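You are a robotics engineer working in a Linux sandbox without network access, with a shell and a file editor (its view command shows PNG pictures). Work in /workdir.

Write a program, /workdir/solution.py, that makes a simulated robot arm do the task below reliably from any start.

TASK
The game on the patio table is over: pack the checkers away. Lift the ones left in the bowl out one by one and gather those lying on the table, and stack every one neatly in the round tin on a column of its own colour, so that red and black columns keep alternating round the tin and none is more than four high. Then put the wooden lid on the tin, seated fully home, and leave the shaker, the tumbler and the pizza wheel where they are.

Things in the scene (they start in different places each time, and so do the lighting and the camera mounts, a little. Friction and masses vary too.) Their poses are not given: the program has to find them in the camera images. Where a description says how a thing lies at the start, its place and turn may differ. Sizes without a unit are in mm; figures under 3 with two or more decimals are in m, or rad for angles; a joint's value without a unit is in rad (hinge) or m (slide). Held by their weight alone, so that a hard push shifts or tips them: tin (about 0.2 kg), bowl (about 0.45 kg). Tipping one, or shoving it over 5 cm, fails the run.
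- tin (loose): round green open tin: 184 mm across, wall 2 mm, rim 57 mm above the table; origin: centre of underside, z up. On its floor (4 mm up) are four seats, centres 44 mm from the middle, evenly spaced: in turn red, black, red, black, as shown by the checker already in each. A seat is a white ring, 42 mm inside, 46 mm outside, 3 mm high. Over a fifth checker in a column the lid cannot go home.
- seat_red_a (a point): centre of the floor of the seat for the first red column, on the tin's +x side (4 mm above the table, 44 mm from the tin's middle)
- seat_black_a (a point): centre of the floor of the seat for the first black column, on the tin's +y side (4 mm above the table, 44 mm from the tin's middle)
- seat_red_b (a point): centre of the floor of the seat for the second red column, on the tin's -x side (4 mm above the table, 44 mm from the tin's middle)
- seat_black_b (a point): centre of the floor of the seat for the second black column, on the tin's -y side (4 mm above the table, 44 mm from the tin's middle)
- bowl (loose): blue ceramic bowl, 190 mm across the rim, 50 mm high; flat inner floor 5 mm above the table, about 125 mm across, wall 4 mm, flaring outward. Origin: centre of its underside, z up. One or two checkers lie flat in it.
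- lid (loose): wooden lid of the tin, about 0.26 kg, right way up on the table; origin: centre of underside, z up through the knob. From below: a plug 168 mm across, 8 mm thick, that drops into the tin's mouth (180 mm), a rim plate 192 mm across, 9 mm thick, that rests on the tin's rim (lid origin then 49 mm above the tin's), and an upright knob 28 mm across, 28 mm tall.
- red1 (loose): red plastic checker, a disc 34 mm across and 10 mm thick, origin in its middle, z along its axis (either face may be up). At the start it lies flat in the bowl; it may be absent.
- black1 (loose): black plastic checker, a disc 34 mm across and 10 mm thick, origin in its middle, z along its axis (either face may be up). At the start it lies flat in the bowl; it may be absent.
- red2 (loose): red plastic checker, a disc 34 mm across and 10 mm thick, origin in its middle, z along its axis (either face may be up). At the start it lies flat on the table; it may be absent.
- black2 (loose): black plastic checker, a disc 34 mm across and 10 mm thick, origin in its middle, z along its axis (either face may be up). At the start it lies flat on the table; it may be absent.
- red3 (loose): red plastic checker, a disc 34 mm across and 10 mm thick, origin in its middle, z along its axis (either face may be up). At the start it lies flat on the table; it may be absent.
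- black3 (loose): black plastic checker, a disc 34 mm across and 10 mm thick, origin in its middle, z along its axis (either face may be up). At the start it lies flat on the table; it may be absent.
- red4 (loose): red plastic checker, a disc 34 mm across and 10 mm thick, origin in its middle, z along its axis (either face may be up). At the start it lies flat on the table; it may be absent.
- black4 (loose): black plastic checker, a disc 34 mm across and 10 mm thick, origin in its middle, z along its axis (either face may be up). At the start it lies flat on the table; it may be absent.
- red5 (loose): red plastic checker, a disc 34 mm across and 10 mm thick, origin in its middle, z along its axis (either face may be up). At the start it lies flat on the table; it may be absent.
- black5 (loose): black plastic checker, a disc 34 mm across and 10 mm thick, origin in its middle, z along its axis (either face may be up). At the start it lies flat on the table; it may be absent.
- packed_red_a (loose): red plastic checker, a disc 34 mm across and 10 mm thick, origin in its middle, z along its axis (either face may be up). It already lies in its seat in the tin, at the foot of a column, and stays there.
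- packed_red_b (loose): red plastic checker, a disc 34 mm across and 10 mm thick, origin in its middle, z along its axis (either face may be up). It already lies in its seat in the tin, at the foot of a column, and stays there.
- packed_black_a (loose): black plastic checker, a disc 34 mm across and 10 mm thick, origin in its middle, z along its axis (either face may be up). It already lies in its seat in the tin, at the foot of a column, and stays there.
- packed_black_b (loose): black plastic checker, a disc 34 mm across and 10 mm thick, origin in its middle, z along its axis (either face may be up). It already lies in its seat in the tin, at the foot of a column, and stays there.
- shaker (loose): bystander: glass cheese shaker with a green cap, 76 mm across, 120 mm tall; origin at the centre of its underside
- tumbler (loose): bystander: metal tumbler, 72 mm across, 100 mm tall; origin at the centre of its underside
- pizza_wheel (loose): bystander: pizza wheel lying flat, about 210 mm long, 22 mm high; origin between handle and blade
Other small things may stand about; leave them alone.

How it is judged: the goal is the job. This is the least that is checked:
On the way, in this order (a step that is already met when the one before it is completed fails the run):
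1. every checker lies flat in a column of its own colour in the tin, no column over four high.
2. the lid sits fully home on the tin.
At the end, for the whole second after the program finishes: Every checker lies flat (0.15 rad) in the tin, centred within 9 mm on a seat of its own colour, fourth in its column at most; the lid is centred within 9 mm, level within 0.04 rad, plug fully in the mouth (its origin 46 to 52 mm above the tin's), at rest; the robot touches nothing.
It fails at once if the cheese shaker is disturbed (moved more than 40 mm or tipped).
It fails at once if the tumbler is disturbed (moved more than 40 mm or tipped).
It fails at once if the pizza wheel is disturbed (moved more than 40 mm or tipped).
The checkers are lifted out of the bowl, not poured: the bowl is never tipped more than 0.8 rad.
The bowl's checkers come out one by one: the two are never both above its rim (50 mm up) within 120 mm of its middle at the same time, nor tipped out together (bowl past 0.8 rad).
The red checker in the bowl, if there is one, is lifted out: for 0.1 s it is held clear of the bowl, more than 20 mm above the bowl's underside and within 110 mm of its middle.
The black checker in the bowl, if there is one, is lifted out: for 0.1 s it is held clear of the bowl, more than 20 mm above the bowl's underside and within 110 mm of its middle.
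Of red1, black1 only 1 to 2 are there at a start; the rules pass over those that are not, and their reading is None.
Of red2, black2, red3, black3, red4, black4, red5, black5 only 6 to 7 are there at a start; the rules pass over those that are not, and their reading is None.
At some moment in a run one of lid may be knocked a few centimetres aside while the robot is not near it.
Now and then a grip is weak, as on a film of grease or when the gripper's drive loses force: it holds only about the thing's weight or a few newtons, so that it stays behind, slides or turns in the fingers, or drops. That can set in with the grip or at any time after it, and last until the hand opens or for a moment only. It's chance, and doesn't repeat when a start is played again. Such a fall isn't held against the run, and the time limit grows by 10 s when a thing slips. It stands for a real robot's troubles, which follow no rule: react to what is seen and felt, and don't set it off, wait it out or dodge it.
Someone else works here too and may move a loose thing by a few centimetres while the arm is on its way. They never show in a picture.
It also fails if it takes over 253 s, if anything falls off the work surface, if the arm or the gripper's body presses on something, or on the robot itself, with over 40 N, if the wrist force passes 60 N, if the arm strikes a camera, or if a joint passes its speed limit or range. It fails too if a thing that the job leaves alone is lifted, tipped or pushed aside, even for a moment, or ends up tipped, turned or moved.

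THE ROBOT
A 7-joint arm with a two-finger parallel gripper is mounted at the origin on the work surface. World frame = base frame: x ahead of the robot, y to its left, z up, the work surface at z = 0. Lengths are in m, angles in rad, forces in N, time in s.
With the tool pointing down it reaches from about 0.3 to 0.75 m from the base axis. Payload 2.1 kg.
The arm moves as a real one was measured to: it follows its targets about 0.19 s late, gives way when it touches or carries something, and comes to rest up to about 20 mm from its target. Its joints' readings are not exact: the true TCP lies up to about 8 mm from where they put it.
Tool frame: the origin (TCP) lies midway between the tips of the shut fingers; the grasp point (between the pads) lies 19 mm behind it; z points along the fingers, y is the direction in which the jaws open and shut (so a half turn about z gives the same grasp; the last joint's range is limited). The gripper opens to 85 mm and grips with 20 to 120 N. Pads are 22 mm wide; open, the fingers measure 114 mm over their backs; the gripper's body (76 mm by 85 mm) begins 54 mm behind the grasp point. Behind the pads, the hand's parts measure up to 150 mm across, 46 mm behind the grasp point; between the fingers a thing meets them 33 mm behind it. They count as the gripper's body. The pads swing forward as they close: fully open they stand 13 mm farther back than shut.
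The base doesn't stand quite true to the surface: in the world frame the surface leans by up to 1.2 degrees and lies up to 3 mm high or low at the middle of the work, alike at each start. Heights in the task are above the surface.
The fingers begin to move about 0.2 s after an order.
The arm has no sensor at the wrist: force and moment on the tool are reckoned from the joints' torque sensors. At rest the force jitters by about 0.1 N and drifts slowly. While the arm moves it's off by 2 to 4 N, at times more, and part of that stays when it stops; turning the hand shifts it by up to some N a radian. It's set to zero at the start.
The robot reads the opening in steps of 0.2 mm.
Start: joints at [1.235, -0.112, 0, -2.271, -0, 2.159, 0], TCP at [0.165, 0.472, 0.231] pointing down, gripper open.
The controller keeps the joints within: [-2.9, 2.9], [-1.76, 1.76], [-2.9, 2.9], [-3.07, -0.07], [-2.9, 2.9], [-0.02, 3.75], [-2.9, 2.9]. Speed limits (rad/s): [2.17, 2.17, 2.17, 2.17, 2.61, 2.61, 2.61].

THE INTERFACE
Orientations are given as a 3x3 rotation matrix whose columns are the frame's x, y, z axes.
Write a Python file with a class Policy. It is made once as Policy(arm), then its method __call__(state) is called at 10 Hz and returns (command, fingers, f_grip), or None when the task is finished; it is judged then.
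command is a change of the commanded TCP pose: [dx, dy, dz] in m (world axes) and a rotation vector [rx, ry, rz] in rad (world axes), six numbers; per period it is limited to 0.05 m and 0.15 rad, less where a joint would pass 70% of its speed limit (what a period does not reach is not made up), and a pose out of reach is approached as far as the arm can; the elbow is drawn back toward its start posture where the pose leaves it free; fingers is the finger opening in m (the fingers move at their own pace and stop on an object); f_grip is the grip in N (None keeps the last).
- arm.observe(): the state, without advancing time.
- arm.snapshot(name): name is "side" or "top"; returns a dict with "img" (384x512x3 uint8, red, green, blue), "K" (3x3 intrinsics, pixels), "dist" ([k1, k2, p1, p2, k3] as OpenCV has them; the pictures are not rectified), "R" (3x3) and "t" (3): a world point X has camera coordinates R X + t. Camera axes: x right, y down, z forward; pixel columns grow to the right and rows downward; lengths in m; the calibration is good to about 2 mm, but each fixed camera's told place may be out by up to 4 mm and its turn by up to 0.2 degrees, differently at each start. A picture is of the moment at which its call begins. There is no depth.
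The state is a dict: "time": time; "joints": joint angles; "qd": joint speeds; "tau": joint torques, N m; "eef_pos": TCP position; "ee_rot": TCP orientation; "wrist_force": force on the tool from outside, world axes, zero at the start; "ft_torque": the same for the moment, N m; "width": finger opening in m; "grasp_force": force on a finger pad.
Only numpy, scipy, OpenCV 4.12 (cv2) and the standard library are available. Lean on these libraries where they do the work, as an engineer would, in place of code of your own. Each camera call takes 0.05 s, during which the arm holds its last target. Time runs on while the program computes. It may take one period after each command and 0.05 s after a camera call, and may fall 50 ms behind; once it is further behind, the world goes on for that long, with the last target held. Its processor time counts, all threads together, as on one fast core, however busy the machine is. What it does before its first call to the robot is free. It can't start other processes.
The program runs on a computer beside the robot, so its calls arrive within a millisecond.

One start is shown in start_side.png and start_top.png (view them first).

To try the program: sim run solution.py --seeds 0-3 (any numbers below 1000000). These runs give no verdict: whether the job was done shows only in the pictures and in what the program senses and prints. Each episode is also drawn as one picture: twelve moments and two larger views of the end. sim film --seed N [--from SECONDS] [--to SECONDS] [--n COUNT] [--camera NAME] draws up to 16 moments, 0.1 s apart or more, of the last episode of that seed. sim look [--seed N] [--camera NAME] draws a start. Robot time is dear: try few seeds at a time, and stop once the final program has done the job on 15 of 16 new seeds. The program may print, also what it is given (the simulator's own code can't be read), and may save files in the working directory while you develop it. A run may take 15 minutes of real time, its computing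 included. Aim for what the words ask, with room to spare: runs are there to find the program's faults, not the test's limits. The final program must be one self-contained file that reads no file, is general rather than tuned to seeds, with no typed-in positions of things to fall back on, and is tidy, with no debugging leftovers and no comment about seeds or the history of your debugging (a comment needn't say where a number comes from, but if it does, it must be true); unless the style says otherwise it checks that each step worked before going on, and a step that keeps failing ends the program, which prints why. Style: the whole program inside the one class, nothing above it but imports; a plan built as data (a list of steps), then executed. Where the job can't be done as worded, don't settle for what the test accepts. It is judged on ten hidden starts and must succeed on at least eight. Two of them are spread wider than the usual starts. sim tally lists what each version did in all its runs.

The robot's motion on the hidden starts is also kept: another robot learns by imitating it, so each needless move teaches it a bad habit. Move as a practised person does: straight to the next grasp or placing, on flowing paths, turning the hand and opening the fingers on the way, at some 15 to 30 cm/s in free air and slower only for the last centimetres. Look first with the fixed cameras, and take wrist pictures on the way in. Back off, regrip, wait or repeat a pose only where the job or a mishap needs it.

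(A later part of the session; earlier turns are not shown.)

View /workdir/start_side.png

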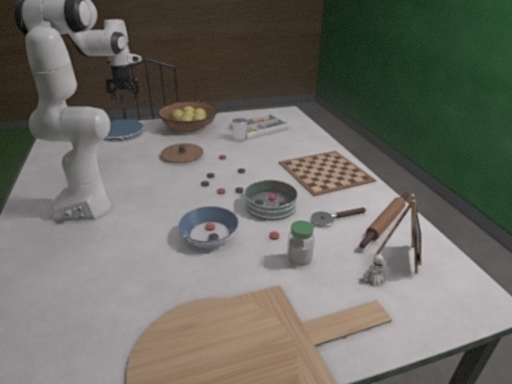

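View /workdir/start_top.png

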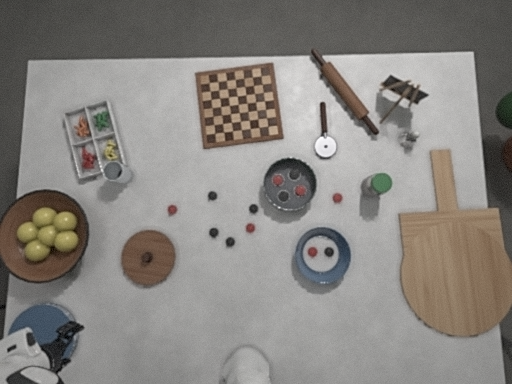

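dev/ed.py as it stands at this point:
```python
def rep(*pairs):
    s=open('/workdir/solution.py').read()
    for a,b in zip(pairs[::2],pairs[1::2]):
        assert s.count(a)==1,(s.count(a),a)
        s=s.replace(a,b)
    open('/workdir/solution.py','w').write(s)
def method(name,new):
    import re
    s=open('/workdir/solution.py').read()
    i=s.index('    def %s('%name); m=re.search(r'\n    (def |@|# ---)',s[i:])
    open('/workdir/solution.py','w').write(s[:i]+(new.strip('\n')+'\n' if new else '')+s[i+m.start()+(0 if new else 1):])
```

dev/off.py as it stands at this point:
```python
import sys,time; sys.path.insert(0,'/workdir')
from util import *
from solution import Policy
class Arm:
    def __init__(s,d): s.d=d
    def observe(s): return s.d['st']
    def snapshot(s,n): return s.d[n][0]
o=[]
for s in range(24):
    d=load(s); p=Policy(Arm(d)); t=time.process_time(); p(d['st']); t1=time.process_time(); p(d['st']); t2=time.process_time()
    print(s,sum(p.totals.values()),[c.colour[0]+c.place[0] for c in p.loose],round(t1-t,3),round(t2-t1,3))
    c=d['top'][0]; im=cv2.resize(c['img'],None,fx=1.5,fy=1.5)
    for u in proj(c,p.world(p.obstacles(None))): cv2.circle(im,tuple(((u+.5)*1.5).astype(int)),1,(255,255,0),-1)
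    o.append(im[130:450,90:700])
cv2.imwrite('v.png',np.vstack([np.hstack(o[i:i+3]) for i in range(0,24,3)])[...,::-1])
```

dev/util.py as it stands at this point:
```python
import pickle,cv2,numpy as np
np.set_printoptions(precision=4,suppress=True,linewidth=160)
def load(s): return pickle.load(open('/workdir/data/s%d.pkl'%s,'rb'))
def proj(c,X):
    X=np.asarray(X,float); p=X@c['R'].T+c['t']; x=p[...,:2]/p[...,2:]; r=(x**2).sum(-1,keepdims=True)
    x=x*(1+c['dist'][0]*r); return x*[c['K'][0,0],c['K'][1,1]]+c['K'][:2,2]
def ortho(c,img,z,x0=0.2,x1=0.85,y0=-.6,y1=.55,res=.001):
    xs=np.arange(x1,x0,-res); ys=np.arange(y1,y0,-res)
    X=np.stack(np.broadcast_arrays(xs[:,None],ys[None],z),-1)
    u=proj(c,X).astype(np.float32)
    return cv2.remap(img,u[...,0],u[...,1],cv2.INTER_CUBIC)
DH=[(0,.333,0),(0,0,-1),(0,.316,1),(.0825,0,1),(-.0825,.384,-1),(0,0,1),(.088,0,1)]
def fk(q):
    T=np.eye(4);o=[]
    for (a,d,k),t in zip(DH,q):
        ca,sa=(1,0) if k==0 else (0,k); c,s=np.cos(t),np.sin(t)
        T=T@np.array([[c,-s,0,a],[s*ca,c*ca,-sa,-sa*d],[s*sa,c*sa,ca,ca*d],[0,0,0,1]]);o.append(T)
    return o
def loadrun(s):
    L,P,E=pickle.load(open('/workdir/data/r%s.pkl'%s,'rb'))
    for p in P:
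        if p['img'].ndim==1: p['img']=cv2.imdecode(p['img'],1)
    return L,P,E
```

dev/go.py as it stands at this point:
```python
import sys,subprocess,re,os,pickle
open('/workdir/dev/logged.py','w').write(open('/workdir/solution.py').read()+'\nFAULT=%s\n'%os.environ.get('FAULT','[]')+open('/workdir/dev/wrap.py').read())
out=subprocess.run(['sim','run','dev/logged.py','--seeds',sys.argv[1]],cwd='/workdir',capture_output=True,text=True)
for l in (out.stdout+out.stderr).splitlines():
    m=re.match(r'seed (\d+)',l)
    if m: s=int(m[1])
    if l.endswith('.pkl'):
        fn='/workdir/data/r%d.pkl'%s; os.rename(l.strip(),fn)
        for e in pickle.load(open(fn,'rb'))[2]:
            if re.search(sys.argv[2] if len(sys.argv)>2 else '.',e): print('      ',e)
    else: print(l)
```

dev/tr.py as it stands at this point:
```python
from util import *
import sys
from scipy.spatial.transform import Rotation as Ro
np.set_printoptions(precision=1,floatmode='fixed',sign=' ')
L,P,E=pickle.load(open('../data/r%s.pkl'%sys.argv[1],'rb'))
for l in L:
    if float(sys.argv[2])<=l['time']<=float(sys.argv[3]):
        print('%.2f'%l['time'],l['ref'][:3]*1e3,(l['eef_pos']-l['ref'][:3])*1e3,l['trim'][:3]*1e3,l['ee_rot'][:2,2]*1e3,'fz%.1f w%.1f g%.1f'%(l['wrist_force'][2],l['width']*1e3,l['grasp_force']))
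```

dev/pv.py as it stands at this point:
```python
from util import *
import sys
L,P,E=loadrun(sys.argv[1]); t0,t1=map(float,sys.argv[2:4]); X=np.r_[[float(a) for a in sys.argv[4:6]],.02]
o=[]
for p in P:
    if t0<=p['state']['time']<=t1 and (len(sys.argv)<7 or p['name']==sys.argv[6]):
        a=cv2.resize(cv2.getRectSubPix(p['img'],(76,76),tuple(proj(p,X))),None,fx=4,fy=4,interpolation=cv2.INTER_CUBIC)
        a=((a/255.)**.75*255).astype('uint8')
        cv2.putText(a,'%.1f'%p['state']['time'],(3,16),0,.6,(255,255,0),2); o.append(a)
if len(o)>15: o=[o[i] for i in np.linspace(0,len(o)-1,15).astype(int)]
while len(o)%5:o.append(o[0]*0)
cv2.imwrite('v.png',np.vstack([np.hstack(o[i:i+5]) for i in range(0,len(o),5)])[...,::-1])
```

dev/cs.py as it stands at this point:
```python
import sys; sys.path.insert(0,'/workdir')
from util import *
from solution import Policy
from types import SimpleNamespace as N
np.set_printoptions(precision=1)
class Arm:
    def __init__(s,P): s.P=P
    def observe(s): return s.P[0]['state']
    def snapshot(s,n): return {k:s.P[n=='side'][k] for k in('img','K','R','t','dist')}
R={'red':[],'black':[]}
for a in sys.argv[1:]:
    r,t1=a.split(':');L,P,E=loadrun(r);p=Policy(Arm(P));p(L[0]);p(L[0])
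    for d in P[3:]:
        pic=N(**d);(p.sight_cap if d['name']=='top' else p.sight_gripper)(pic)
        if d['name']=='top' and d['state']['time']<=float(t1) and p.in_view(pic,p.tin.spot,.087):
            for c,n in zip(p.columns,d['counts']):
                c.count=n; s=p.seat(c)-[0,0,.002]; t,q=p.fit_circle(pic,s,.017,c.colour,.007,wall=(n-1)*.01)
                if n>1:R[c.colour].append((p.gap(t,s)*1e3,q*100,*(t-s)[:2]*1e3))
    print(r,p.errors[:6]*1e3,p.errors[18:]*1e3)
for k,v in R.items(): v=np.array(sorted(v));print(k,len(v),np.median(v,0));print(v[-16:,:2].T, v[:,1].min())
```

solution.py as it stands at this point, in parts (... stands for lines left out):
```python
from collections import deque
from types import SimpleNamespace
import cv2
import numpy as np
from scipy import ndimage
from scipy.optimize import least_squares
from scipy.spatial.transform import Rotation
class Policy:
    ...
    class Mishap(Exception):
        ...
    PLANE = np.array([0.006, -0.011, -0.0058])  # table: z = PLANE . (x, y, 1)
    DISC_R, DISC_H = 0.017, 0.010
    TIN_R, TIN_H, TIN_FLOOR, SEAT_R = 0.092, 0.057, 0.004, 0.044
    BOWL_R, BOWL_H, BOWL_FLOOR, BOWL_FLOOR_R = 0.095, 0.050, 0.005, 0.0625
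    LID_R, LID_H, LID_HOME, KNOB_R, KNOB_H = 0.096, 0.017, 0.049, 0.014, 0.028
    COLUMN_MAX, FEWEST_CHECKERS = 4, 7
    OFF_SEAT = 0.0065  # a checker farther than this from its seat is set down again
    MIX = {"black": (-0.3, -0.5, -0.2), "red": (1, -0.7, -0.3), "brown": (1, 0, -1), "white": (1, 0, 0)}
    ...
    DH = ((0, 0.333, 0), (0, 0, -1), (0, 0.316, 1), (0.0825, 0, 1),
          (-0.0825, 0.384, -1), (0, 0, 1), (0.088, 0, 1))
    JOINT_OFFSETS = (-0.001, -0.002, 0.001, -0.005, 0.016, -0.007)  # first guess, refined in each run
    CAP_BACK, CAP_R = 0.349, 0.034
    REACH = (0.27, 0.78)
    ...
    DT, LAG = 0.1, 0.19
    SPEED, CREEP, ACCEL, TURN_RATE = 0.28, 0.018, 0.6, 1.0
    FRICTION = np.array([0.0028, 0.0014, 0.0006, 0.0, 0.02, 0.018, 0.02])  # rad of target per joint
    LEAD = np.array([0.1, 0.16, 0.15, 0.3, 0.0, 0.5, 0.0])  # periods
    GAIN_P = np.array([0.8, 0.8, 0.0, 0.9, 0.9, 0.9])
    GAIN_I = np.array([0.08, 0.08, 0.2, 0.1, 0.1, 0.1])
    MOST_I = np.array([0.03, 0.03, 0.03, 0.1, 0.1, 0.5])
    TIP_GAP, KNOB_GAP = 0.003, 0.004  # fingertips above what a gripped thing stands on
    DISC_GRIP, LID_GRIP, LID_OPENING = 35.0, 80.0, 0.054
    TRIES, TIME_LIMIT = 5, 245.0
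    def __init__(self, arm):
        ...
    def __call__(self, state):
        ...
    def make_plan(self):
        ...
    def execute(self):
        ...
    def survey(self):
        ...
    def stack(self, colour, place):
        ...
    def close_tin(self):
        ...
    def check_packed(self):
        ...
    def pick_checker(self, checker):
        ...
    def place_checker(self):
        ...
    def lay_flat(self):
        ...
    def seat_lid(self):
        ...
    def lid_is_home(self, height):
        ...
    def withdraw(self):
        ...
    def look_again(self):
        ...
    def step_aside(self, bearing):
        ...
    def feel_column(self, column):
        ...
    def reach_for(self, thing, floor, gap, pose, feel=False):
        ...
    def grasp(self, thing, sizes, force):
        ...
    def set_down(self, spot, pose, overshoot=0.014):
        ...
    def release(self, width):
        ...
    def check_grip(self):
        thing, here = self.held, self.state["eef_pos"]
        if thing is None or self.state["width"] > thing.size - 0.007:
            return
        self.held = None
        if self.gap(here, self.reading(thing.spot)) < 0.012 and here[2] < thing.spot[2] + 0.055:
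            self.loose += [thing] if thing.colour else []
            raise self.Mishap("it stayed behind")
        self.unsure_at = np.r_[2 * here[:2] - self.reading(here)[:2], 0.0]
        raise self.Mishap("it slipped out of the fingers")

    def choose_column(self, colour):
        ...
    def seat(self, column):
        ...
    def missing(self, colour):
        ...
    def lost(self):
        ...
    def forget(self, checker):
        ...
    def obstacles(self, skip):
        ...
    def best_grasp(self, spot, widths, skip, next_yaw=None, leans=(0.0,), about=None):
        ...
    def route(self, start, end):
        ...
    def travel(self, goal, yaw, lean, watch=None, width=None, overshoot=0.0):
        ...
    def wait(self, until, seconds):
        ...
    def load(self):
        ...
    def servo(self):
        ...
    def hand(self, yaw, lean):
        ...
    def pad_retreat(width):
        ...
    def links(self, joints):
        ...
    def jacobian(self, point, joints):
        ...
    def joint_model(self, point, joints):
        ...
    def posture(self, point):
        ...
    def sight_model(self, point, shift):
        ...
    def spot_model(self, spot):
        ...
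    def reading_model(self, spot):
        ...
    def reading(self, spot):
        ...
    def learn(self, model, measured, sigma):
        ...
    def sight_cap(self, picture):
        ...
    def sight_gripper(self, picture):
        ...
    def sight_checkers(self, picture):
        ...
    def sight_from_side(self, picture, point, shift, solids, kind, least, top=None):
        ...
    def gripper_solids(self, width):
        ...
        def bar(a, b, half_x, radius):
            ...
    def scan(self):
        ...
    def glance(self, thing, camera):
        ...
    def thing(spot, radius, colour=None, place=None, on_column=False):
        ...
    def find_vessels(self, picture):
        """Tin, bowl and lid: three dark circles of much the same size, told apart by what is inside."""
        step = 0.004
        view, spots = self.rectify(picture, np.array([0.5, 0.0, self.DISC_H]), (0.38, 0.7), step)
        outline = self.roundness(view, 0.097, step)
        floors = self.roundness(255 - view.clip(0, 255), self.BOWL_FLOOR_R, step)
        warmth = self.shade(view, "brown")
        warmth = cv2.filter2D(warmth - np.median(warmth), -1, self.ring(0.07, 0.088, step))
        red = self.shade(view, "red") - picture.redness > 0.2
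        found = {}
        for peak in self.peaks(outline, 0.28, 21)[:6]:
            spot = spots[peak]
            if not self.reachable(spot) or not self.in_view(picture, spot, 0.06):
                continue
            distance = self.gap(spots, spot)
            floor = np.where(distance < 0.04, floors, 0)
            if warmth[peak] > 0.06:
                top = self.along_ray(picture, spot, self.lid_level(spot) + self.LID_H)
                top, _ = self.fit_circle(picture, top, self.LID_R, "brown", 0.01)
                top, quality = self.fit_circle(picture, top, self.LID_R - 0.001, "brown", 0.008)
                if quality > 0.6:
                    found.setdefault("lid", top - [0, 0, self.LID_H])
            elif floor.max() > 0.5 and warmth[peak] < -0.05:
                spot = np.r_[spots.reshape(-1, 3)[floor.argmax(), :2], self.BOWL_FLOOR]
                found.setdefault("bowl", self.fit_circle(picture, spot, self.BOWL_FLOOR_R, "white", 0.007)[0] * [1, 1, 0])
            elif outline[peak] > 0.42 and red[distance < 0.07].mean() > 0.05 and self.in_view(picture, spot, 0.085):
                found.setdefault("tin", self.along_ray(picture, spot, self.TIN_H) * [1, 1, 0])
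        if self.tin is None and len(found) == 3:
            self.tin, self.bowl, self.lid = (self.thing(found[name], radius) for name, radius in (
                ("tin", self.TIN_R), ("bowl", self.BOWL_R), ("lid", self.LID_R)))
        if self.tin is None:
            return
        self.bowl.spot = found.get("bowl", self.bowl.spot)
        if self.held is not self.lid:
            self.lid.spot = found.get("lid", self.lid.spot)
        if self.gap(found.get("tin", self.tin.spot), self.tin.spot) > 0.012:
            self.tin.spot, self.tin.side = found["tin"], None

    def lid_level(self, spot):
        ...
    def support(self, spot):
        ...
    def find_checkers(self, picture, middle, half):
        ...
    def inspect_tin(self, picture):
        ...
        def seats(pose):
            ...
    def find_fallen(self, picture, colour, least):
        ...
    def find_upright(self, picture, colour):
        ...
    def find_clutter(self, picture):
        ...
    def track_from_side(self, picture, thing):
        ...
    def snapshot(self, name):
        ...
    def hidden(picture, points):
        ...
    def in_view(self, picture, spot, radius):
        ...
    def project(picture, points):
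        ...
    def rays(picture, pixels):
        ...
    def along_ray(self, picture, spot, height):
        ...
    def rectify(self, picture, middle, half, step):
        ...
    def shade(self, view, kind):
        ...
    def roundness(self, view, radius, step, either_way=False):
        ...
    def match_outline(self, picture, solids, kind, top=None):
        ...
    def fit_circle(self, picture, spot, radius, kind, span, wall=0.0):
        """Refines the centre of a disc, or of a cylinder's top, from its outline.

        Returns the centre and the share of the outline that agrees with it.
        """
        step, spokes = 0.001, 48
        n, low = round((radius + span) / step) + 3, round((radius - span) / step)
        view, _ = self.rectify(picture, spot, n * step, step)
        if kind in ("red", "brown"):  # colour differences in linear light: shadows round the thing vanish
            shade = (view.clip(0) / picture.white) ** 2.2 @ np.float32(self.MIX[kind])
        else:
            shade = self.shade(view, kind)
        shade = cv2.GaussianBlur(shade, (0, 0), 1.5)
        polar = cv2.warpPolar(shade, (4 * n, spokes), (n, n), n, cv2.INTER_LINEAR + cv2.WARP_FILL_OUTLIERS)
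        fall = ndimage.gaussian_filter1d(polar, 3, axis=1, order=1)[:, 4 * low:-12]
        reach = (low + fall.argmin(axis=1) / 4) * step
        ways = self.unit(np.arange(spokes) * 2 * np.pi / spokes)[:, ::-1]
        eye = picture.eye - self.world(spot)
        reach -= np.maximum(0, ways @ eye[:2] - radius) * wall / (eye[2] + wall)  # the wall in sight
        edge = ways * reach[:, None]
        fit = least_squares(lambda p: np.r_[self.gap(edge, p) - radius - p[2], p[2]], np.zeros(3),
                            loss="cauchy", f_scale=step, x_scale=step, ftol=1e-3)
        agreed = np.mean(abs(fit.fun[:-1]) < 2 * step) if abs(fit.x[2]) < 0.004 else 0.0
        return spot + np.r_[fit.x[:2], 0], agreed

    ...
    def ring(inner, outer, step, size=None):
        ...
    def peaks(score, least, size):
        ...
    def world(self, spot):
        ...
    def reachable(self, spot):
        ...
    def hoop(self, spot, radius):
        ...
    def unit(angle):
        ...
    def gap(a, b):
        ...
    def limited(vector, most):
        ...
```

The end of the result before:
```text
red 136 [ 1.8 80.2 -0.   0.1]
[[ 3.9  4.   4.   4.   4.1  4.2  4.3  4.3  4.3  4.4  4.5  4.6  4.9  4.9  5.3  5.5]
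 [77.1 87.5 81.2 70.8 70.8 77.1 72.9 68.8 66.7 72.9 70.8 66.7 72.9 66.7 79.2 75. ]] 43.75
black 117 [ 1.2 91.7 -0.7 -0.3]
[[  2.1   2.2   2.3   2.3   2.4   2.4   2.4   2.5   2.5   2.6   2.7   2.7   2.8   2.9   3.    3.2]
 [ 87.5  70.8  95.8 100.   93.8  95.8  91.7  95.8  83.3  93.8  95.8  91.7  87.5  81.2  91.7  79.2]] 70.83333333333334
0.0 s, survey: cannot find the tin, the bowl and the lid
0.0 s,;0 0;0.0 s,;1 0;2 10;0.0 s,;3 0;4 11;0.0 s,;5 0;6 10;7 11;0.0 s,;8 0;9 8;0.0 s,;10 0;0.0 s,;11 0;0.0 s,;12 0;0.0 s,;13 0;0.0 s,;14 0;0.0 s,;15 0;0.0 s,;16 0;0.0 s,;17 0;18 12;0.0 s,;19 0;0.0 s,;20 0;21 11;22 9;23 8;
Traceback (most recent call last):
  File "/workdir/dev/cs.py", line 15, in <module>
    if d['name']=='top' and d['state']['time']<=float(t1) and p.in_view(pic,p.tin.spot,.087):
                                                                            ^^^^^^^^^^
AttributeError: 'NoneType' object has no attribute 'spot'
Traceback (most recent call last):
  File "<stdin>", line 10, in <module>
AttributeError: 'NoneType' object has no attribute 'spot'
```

```bash
cd /workdir/dev; python3 - <<'E'
from ed import *
rep('''  # colour differences in linear light: shadows round the thing vanish
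            shade = (view.clip(0) / picture.white) ** 2.2 @ np.float32''','''  # a plain colour difference, in which a shadow on grey vanishes
            shade = view / picture.white @ np.float32''')
E
python3 cs.py 2:69 3:57 4:59 5:52|tail -6;  OPENBLAS_NUM_THREADS=1 python3 off.py | cut -d' ' -f1,2 | tr '\n' ';'; python3 - <<'E'
import sys; sys.path.insert(0,'/workdir')
from util import *
from solution import Policy
np.set_printoptions(precision=1)
class Arm:
    def __init__(s,d): s.d=d
    def observe(s): return s.d['st']
    def snapshot(s,n): return s.d[n][0]
for s in range(24):
    d=load(s); p=Policy(Arm(d)); p(d['st']); pic=p.snapshot('top'); c=p.lid.spot
    k,q=p.fit_circle(pic,c+[0,0,.028],.015,'black',.007); b,q2=p.fit_circle(pic,c+[0,0,.017],.095,'brown',.007)
    print(s,(k-c)[:2]*1e3,round(q2,2),round(min(p.fit_circle(pic,c.spot+[0,0,.006],.015,'red',.006)[1] for c in p.loose if c.colour=='red'),2),round(min(p.fit_circle(pic,c.spot+[0,0,.006],.017,'red',.006)[1] for c in p.loose if c.colour=='red'),2),end=' | ')
E
```

```text
0 13;1 12;2 13;3 12;4 12;5 11;6 13;7 13;8 13;9 13;10 12;11 12;12 13;13 12;14 13;15 11;16 11;17 12;18 12;19 13;20 12;21 13;22 12;23 11;0 [-0.3  0.6] 0.94 0.98 0.98 | 1 [ 0.5 -0.5] 0.92 0.96 0.96 | 2 [-0.4  0.7] 0.98 0.9 0.9 | 3 [0.4 1.5] 0.73 0.96 0.96 | 4 [-0.7  0.4] 0.92 0.96 0.96 | 5 [0.1 0.9] 0.67 1.0 1.0 | 6 [ 0.2 -0.2] 0.94 0.94 0.94 | 7 [0.3 1.6] 0.94 1.0 1.0 | 8 [-0.4  0.5] 0.92 1.0 1.0 | 9 [-0.1  0.4] 0.88 0.96 0.96 | 10 [ 0.6 -0.5] 0.94 0.9 0.83 | 11 [-0.7  0.6] 0.83 0.98 0.98 | 12 [-0.6  0.8] 0.9 0.98 0.98 | 13 [-0.  1.] 0.94 0.98 0.98 | 14 [-0.7  1.9] 0.94 1.0 1.0 | 15 [0.8 0. ] 0.94 0.98 0.98 | 16 [-0.3 -0.1] 0.98 0.98 0.98 | 17 [0.2 0.4] 0.83 1.0 1.0 | 18 [-0.2  0.7] 0.92 0.98 0.98 | 19 [-0. -1.] 0.83 0.92 0.94 | 20 [-0.3 -1.2] 0.83 1.0 1.0 | 21 [ 0.8 -0.1] 0.92 0.98 0.98 | 22 [-0.2  1.5] 0.96 0.94 0.96 | 23 [0.7 0.2] 0.94 1.0 0.98 | 
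Traceback (most recent call last):
  File "/workdir/dev/cs.py", line 17, in <module>
    c.count=n; s=p.seat(c)-[0,0,.002]; t,q=p.fit_circle(pic,s,.017,c.colour,.007,wall=(n-1)*.01)
                                           ~~~~~~~~~~~~^^^^^^^^^^^^^^^^^^^^^^^^^^^^^^^^^^^^^^^^^
  File "/workdir/solution.py", line 1106, in fit_circle
    shade = view / picture.white @ np.float32(self.MIX[kind])
                   ^^^^^^^^^^^^^
AttributeError: 'types.SimpleNamespace' object has no attribute 'white'
```

```bash
cd /workdir/dev; sed -i "s/pic=N(\*\*d);(p.sight/pic=N(**d);pic.white=p.first_picture.white;(p.sight/" cs.py; python3 - <<'E'
from ed import *
rep('''                if quality > 0.6:
                    found.setdefault("lid", top - [0, 0, self.LID_H])
''','''                if quality > lid_quality and (self.lid is None or self.gap(top, self.lid.spot) < 0.2):
                    found["lid"], lid_quality = top - [0, 0, self.LID_H], quality
''','        found = {}\n','        found, lid_quality = {}, 0.5\n',
'''        self.unsure_at = np.r_[2 * here[:2] - self.reading(here)[:2], 0.0]
''','''        self.unsure_at = thing.spot = np.r_[2 * here[:2] - self.reading(here)[:2], 0.0]
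''')
E
python3 cs.py 2:69 3:57 4:59 5:52|tail -6;  OPENBLAS_NUM_THREADS=1 python3 off.py | cut -d' ' -f1,2 | tr '\n' ';'; timeout 2500 python3 go.py 4,6-10 'touch|early (None|-?[3-9])|[1-9].. TIN|MISS|room (-|[0-3]\.)'
```

```text
red 136 [ 2.3 79.2  1.1  1.2]
[[ 4.   4.1  4.2  4.2  4.3  4.3  4.4  4.4  4.4  4.8  5.1  5.2  5.2  5.5  6.5  7.4]
 [81.2 89.6 72.9 89.6 79.2 70.8 81.2 60.4 79.2 66.7 75.  70.8 66.7 70.8 72.9 72.9]] 47.91666666666667
black 117 [ 1.3 91.7 -1.1 -0.3]
[[  2.7   2.7   2.8   2.9   2.9   3.    3.    3.    3.1   3.1   3.1   3.3   3.4   3.4   3.5   3.7]
 [ 87.5  83.3  95.8  95.8  91.7 100.   93.8  83.3  95.8  93.8  95.8  89.6  91.7  91.7  83.3  77.1]] 68.75
0 13;1 12;2 13;3 12;4 12;5 11;6 13;7 13;8 13;9 13;10 12;11 12;12 13;13 12;14 13;15 11;16 11;17 12;18 12;19 13;20 12;21 13;22 12;23 11;seed 4: ran (68.69 s, 0.49 s of it while the program computed)
  peaks (forces smoothed over 0.04 s; joint_speed as a share of its limit): {'wrist_N': 5.95, 'joint_speed': 0.48}
  printed:
    Done: columns of [2, 4, 3, 3], lid home.
       4.5 touch innov [1.]
       57.6 touch innov [-1.7]
       62.0 down early -3.1 err [-1.1 -2.2] corr [ 6.1 -5.6  3.3] load [0.5 0.6 1.7 0.1 0.1 0. ]
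       66.0 down early -8.2 err [ 2.2 -0.5] corr [ 6.1 -5.5  3.3] load [-1.4 -0.3  2.2  0.   0.1 -0.1]
seed 6: ran (85.4 s, 0.5 s of it while the program computed)
  peaks (forces smoothed over 0.04 s; joint_speed as a share of its limit): {'wrist_N': 7.93, 'joint_speed': 0.42}; upsets: ['lid knocked at 7.7 s']
  printed:
    70.3 s, stack black bowl: it stayed behind
    71.0 s, stack black bowl: the target was moved
    74.0 s, stack black bowl: the fingers closed to 22 mm
    Done: columns of [4, 3, 3, 3], lid home.
       6.5 touch innov [-0.]
       18.6 down early 4.2 err [-0.6 -1.9] corr [ 5.5 -1.5  1.5] load [-0.8  0.4  3.2  0.1  0.2 -0. ]
       65.8 touch innov [2.8]
       65.8 MISSING 0 -1 bbo
       65.8 pose [ 534.1 -288.6    8. ] yaw 0.86 lean 0.0 w 56 room -8.0
       69.9 MISSING 0 -1 bbo
       70.3 pose [ 534.1 -288.6    8. ] yaw 0.86 lean 0.0 w 56 room -8.0
       71.0 pose [ 553.3 -286.2    8. ] yaw 0.80 lean 0.0 w 56 room -7.9
       73.2 MISSING 0 -1 bbo
       82.6 down early -7.1 err [-1.  -0.7] corr [ 5.2 -2.8  2.8] load [ 0.1 -0.3  1.7 -0.2  0.   0. ]
seed 7: ran (73.22 s, 0.67 s of it while the program computed)
  peaks (forces smoothed over 0.04 s; joint_speed as a share of its limit): {'wrist_N': 6.62, 'joint_speed': 0.51}; upsets: ['lid knocked at 12.3 s']
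  printed:
    Done: columns of [3, 3, 4, 3], lid home.
       3.8 touch innov [1.4]
       37.6 touch innov [-2.6]
       61.3 down early 4.0 err [0.1 0.4] corr [ 8.  -0.3  3.4] load [-1.  -1.6  2.8 -0.3  0.2 -0.1]
       65.6 touch innov [0.1]
       70.5 down early -7.0 err [ 0.6 -2.1] corr [ 8.  -1.1  3.4] load [-1.2  0.1  2.   0.1  0.1  0.1]
seed 8: ran (78.18 s, 0.63 s of it while the program computed)
  peaks (forces smoothed over 0.04 s; joint_speed as a share of its limit): {'wrist_N': 9.81, 'joint_speed': 0.47}; upsets: ['red2 was moved 16 mm at 6.9 s', 'lid knocked at 24.7 s']
  printed:
    37.6 s, stack red table: the target was moved
    39.5 s, stack red table: the fingers are held up
    Done: columns of [4, 3, 3, 3], lid home.
       5.8 touch innov [2.]
       39.5 MISSING 1 0 bta bta bta
       70.8 touch innov [3.7]
       75.4 down early -6.8 err [-1.6  2.2] corr [ 6.7 -0.3  3.8] load [-0.3  0.   2.  -0.1  0.1 -0. ]
seed 9: ran (79.23 s, 0.82 s of it while the program computed)
  peaks (forces smoothed over 0.04 s; joint_speed as a share of its limit): {'wrist_N': 8.0, 'joint_speed': 0.49}; upsets: ['red2 was moved 22 mm at 5.9 s', 'lid knocked at 41.4 s']
  printed:
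    8.0 s, stack black bowl: it stayed behind
    65.3 s, stack black table: the checker did not land at the column's height
    Done: columns of [4, 3, 3, 3], lid home.
       7.1 touch innov [0.4]
       65.0 down early 5.0 err [-0.2  1.5] corr [ 2.7 -5.8  2.1] load [-0.9  0.2  3.7  0.1  0.2 -0.1]
       71.1 touch innov [3.1]
       76.5 down early -7.4 err [-0.6  0.9] corr [ 2.5 -6.9  3.4] load [-0.2  0.9  3.4 -0.2  0.2 -0.1]
seed 10: ran (81.78 s, 0.38 s of it while the program computed)
  peaks (forces smoothed over 0.04 s; joint_speed as a share of its limit): {'wrist_N': 14.44, 'joint_speed': 0.48}; upsets: ['lid knocked at 49.7 s']
  printed:
    30.8 s, stack black table: it stayed behind
    33.8 s, stack black table: it stayed behind
    53.9 s, stack black table: the fingers did not come down where expected
    61.0 s, stack black table: the fingers closed to 0 mm
    Done: columns of [3, 3, 2, 4], lid home.
       4.0 touch innov [2.2]
       53.9 MISSING 0 1
       59.9 MISSING 0 -1 bta bta
       74.1 touch innov [-1.6]
       79.0 down early -8.0 err [-0.1 -1. ] corr [ 8.6 -4.7  3.5] load [ 1.  -1.5  2.6  0.4  0.3 -0. ]
seed 4 drawn, picture: /workdir/pics/film_49_4.png
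seed 6 drawn, picture: /workdir/pics/film_49_6.png
seed 7 drawn, picture: /workdir/pics/film_49_7.png
seed 8 drawn, picture: /workdir/pics/film_49_8.png
seed 9 drawn, picture: /workdir/pics/film_49_9.png
seed 10 drawn, picture: /workdir/pics/film_49_10.png
6 run
```

```bash
cd /workdir/dev; cat > ev.py <<'E'
from util import *
import sys
for a in sys.argv[1:]:
    r,t0,t1=a.split(':');print(a)
    for e in loadrun(r)[2]:
        if float(t0)<=float(e.split()[0])<=float(t1): print('  ',e[:125])
E
python3 ev.py 8:35:46 10:27:62 4:54:67; python3 tr.py 7 57.5 61.4 | awk 'NR%3==0'; python3 pv.py 6 65 66 .53 -.3; cp v.png a.png;  python3 pv.py 8 30 42 .55 -.2; cp v.png b.png; python3 pv.py 10 50 64 .5 .15; python3 -c "
import cv2,numpy as np
cv2.imwrite('v.png',np.vstack([cv2.imread(f) for f in('a.png','b.png','v.png')]))"
sed 's/wall=(n-1)\*.01/wall=(n-1)*.01*(c.colour=="black")/' cs.py > cs2.py; python3 cs2.py 2:69 3:57 4:59 5:52 6:66 7:66 8:71 9:72|tail -6
```

View /workdir/dev/v.png

```text
8:35:46
   35.1 down early 1.2 err [-0.5 -1.5] corr [6.8 0.1 2. ] load [-0.2 -0.2  3.6  0.   0.2 -0. ]
   35.4 pose [ 439.5 -104.4    3. ] yaw -1.27 lean 0.0 w 56 room 11.0
   37.6 SIDE red [14.1  5.   0. ]
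   37.6 pose [453.6 -99.4   3. ] yaw -1.26 lean 0.0 w 56 room 11.0
   39.5 COLS r3[-0.  -0.3] b1[-1.  -0.6] r3*[ 0.7 -1.4] b2[-0.5 -1.2]
   39.5 MISSING 1 0 bta bta bta
   41.5 scan rta bta bta bta
   41.5 pose [ 438.4 -104.     3. ] yaw -1.27 lean 0.0 w 56 room 11.0
   44.3 close red table [-1.4 -0.4  3.7]
   44.4 scan rta bta bta bta
   44.7 held [ 0. -0.  1.] 32.0 34.7
   44.7 pose [658.   52.1  37. ] yaw -1.28 lean 0.0 w 46 room 13.0
10:27:62
   27.2 down early -1.5 err [ 0.  -0.3] corr [ 8.6 -4.7  4. ] load [-0.5 -0.5  2.7 -0.   0.1 -0. ]
   27.6 pose [498.1  80.4   3. ] yaw 0.16 lean 0.0 w 56 room 11.0
   29.8 close black table [ 0.2 -0.9  3.3]
   29.9 scan bta bta bta bta
   30.2 held [-0.9 -0.   2.7] 31.6 34.6
   30.2 pose [668.7  32.1  17. ] yaw -0.67 lean 0.0 w 46 room 8.5
   30.8 pose [498.1  80.4   3. ] yaw -0.08 lean 0.0 w 56 room 11.0
   31.2 SIDE black [-5.7  0.   0. ]
   32.8 close black table [-1.7 -0.4  2.8]
   32.9 scan bta bta bta bta
   33.2 held [-0.8  0.   2.6] 31.6 34.6
   33.2 pose [668.7  32.1  17. ] yaw -0.67 lean 0.0 w 46 room 8.5
   33.8 pose [498.1  80.4   3. ] yaw -0.24 lean 0.0 w 56 room 11.0
   34.2 SIDE black [-9.8 -0.4  0. ]
   35.8 close black table [-1.9  0.5  2.9]
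   35.9 scan bta bta bta bta
   36.2 held [-0.5  0.   2.5] 31.1 34.7
   36.2 pose [668.7  32.1  17. ] yaw -0.67 lean 0.0 w 46 room 8.5
   38.9 down early -0.9 err [-0.7  1. ] corr [ 8.7 -4.7  4.1] load [ 0.7 -0.4  2.  -0.1  0.2  0.1]
   39.2 pose [512.4 -70.4   3. ] yaw -0.62 lean 0.0 w 56 room 11.0
   41.6 close black table [ 0.1 -0.6  3.3]
   41.7 scan bta bta bta
   42.0 held [-0.7  0.   3. ] 31.5 34.6
   42.0 pose [597.5  83.8  27. ] yaw -0.58 lean 0.0 w 46 room 6.9
   44.7 down early 0.1 err [-0.5  0.5] corr [ 9.2 -3.6  4. ] load [-1.5 -0.2  3.2  0.   0.1  0. ]
   45.0 pose [ 568.2 -210.9    3. ] yaw -0.60 lean 0.0 w 56 room 11.0
   47.6 close black table [-0.8  1.2  4.6]
   47.8 COLS r3*[1.2 0.2] b3*[-1.5 -0.5] r2[-0.4  0.4] b2*[-2.6  0.3]
   47.8 scan bta bta
   48.0 held [ 0.  -0.   2.5] 31.5 34.7
   48.0 pose [668.7  32.1  27. ] yaw -0.67 lean 0.0 w 46 room 8.6
   51.0 down early 0.3 err [-0.   0.6] corr [ 8.8 -4.7  4.1] load [-0.8 -1.3  2.   0.2 -0.   0.2]
   51.3 pose [ 455.3 -175.9    3. ] yaw -0.61 lean 0.0 w 56 room 11.0
   53.9 COLS r3[1.2 0.4] b3[-1.9 -0.5] r2[0.  0.7] b3*[-2.7  2.6]
   53.9 MISSING 0 1
   53.9 pose [150.5 600.7   3. ] yaw 0.45 lean 0.0 w 56 room 11.0
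   59.8 close black table [ 0.9 -2.8  1.9]
   59.9 MISSING 0 -1 bta bta
   61.0 scan bta
4:54:67
   54.2 pose [ 468.6 -395.8   21. ] yaw 0.50 lean 0.0 w 54 room 13.0
   57.6 touch innov [-1.7]
   57.6 COLS r2[0.3 1. ] b4[-2.5 -0.2] r3*[ 0.7 -0.4] b3[-2.1  0.4]
   57.6 scan
   57.6 close None None [ 0.6  0.9 13. ]
   58.1 held [-2.  -0.  16.6] 26.3 62.5
   62.0 down early -3.1 err [-1.1 -2.2] corr [ 6.1 -5.6  3.3] load [0.5 0.6 1.7 0.1 0.1 0. ]
   63.9 down early -0.2 err [ 2.5 -1.5] corr [ 6.  -5.6  3.3] load [-0.1 -0.4  2.3 -0.1 -0.1  0. ]
   66.0 down early -8.2 err [ 2.2 -0.5] corr [ 6.1 -5.5  3.3] load [-1.4 -0.3  2.2  0.   0.1 -0.1]
57.88 [ 381.1  256.7    0.2] [ 0.4 -2.1  9.6] [ 6.3  4.0 -1.2] [ 5.4 -3.6] fz0.2 w55.9 g0.0
58.17 [ 381.1  256.7    0.1] [-1.1 -0.5  2.0] [ 6.9  3.4 -2.4] [ 4.3 -8.0] fz0.7 w55.9 g0.0
58.58 [ 381.1  256.7    6.1] [ 1.1 -0.6 -5.4] [-2.8 -3.8 -4.2] [  8.0 -10.1] fz0.9 w31.8 g34.6
58.92 [ 382.4  255.9   60.0] [ -3.9  -3.7 -56.9] [-5.1 -7.9 -2.5] [-12.4 -21.9] fz-1.6 w31.8 g34.7
59.27 [ 444.7  215.6   87.0] [-57.6  30.7 -35.0] [ 3.4 -4.8 -3.6] [-24.0 -30.2] fz-0.3 w31.8 g34.7
59.67 [ 515.2  170.0   87.0] [-58.7  28.8   1.4] [ 4.0 -3.5 -3.0] [  4.6 -14.1] fz0.0 w31.8 g34.7
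60.02 [ 571.5  133.7   70.2] [-53.5  23.9  16.8] [12.9  1.1 -1.8] [  3.0 -11.9] fz-0.1 w30.8 g35.2
60.42 [ 575.2  131.3   42.2] [-2.5 -2.5 22.7] [ 9.1  1.3 -3.2] [15.5 -6.1] fz0.5 w30.6 g34.6
60.77 [ 575.2  131.2   31.4] [-0.9 -3.5  5.2] [ 8.7  2.6 -2.5] [  6.4 -13.2] fz-0.1 w30.6 g34.6
61.12 [ 575.2  131.2   26.0] [-0.4 -0.1  4.5] [ 8.5  1.3 -1.9] [  7.2 -11.4] fz1.8 w30.6 g34.8
red 350 [ 1.8 81.2 -0.7 -0.3]
[[ 3.7  3.7  3.7  3.7  3.7  3.8  3.8  3.8  3.8  3.9  3.9  3.9  4.   4.2  4.3  5.5]
 [70.8 79.2 70.8 75.  64.6 95.8 77.1 77.1 64.6 89.6 75.  85.4 72.9 75.  81.2 62.5]] 50.0
black 296 [ 1.  89.6 -0.7 -0.2]
[[ 3.   3.1  3.2  3.3  3.3  3.3  3.3  3.3  3.4  3.4  3.4  3.5  3.7  3.7  4.4  4.6]
 [81.2 75.  89.6 85.4 95.8 97.9 66.7 95.8 85.4 95.8 68.8 89.6 70.8 91.7 75.  68.8]] 60.416666666666664
```

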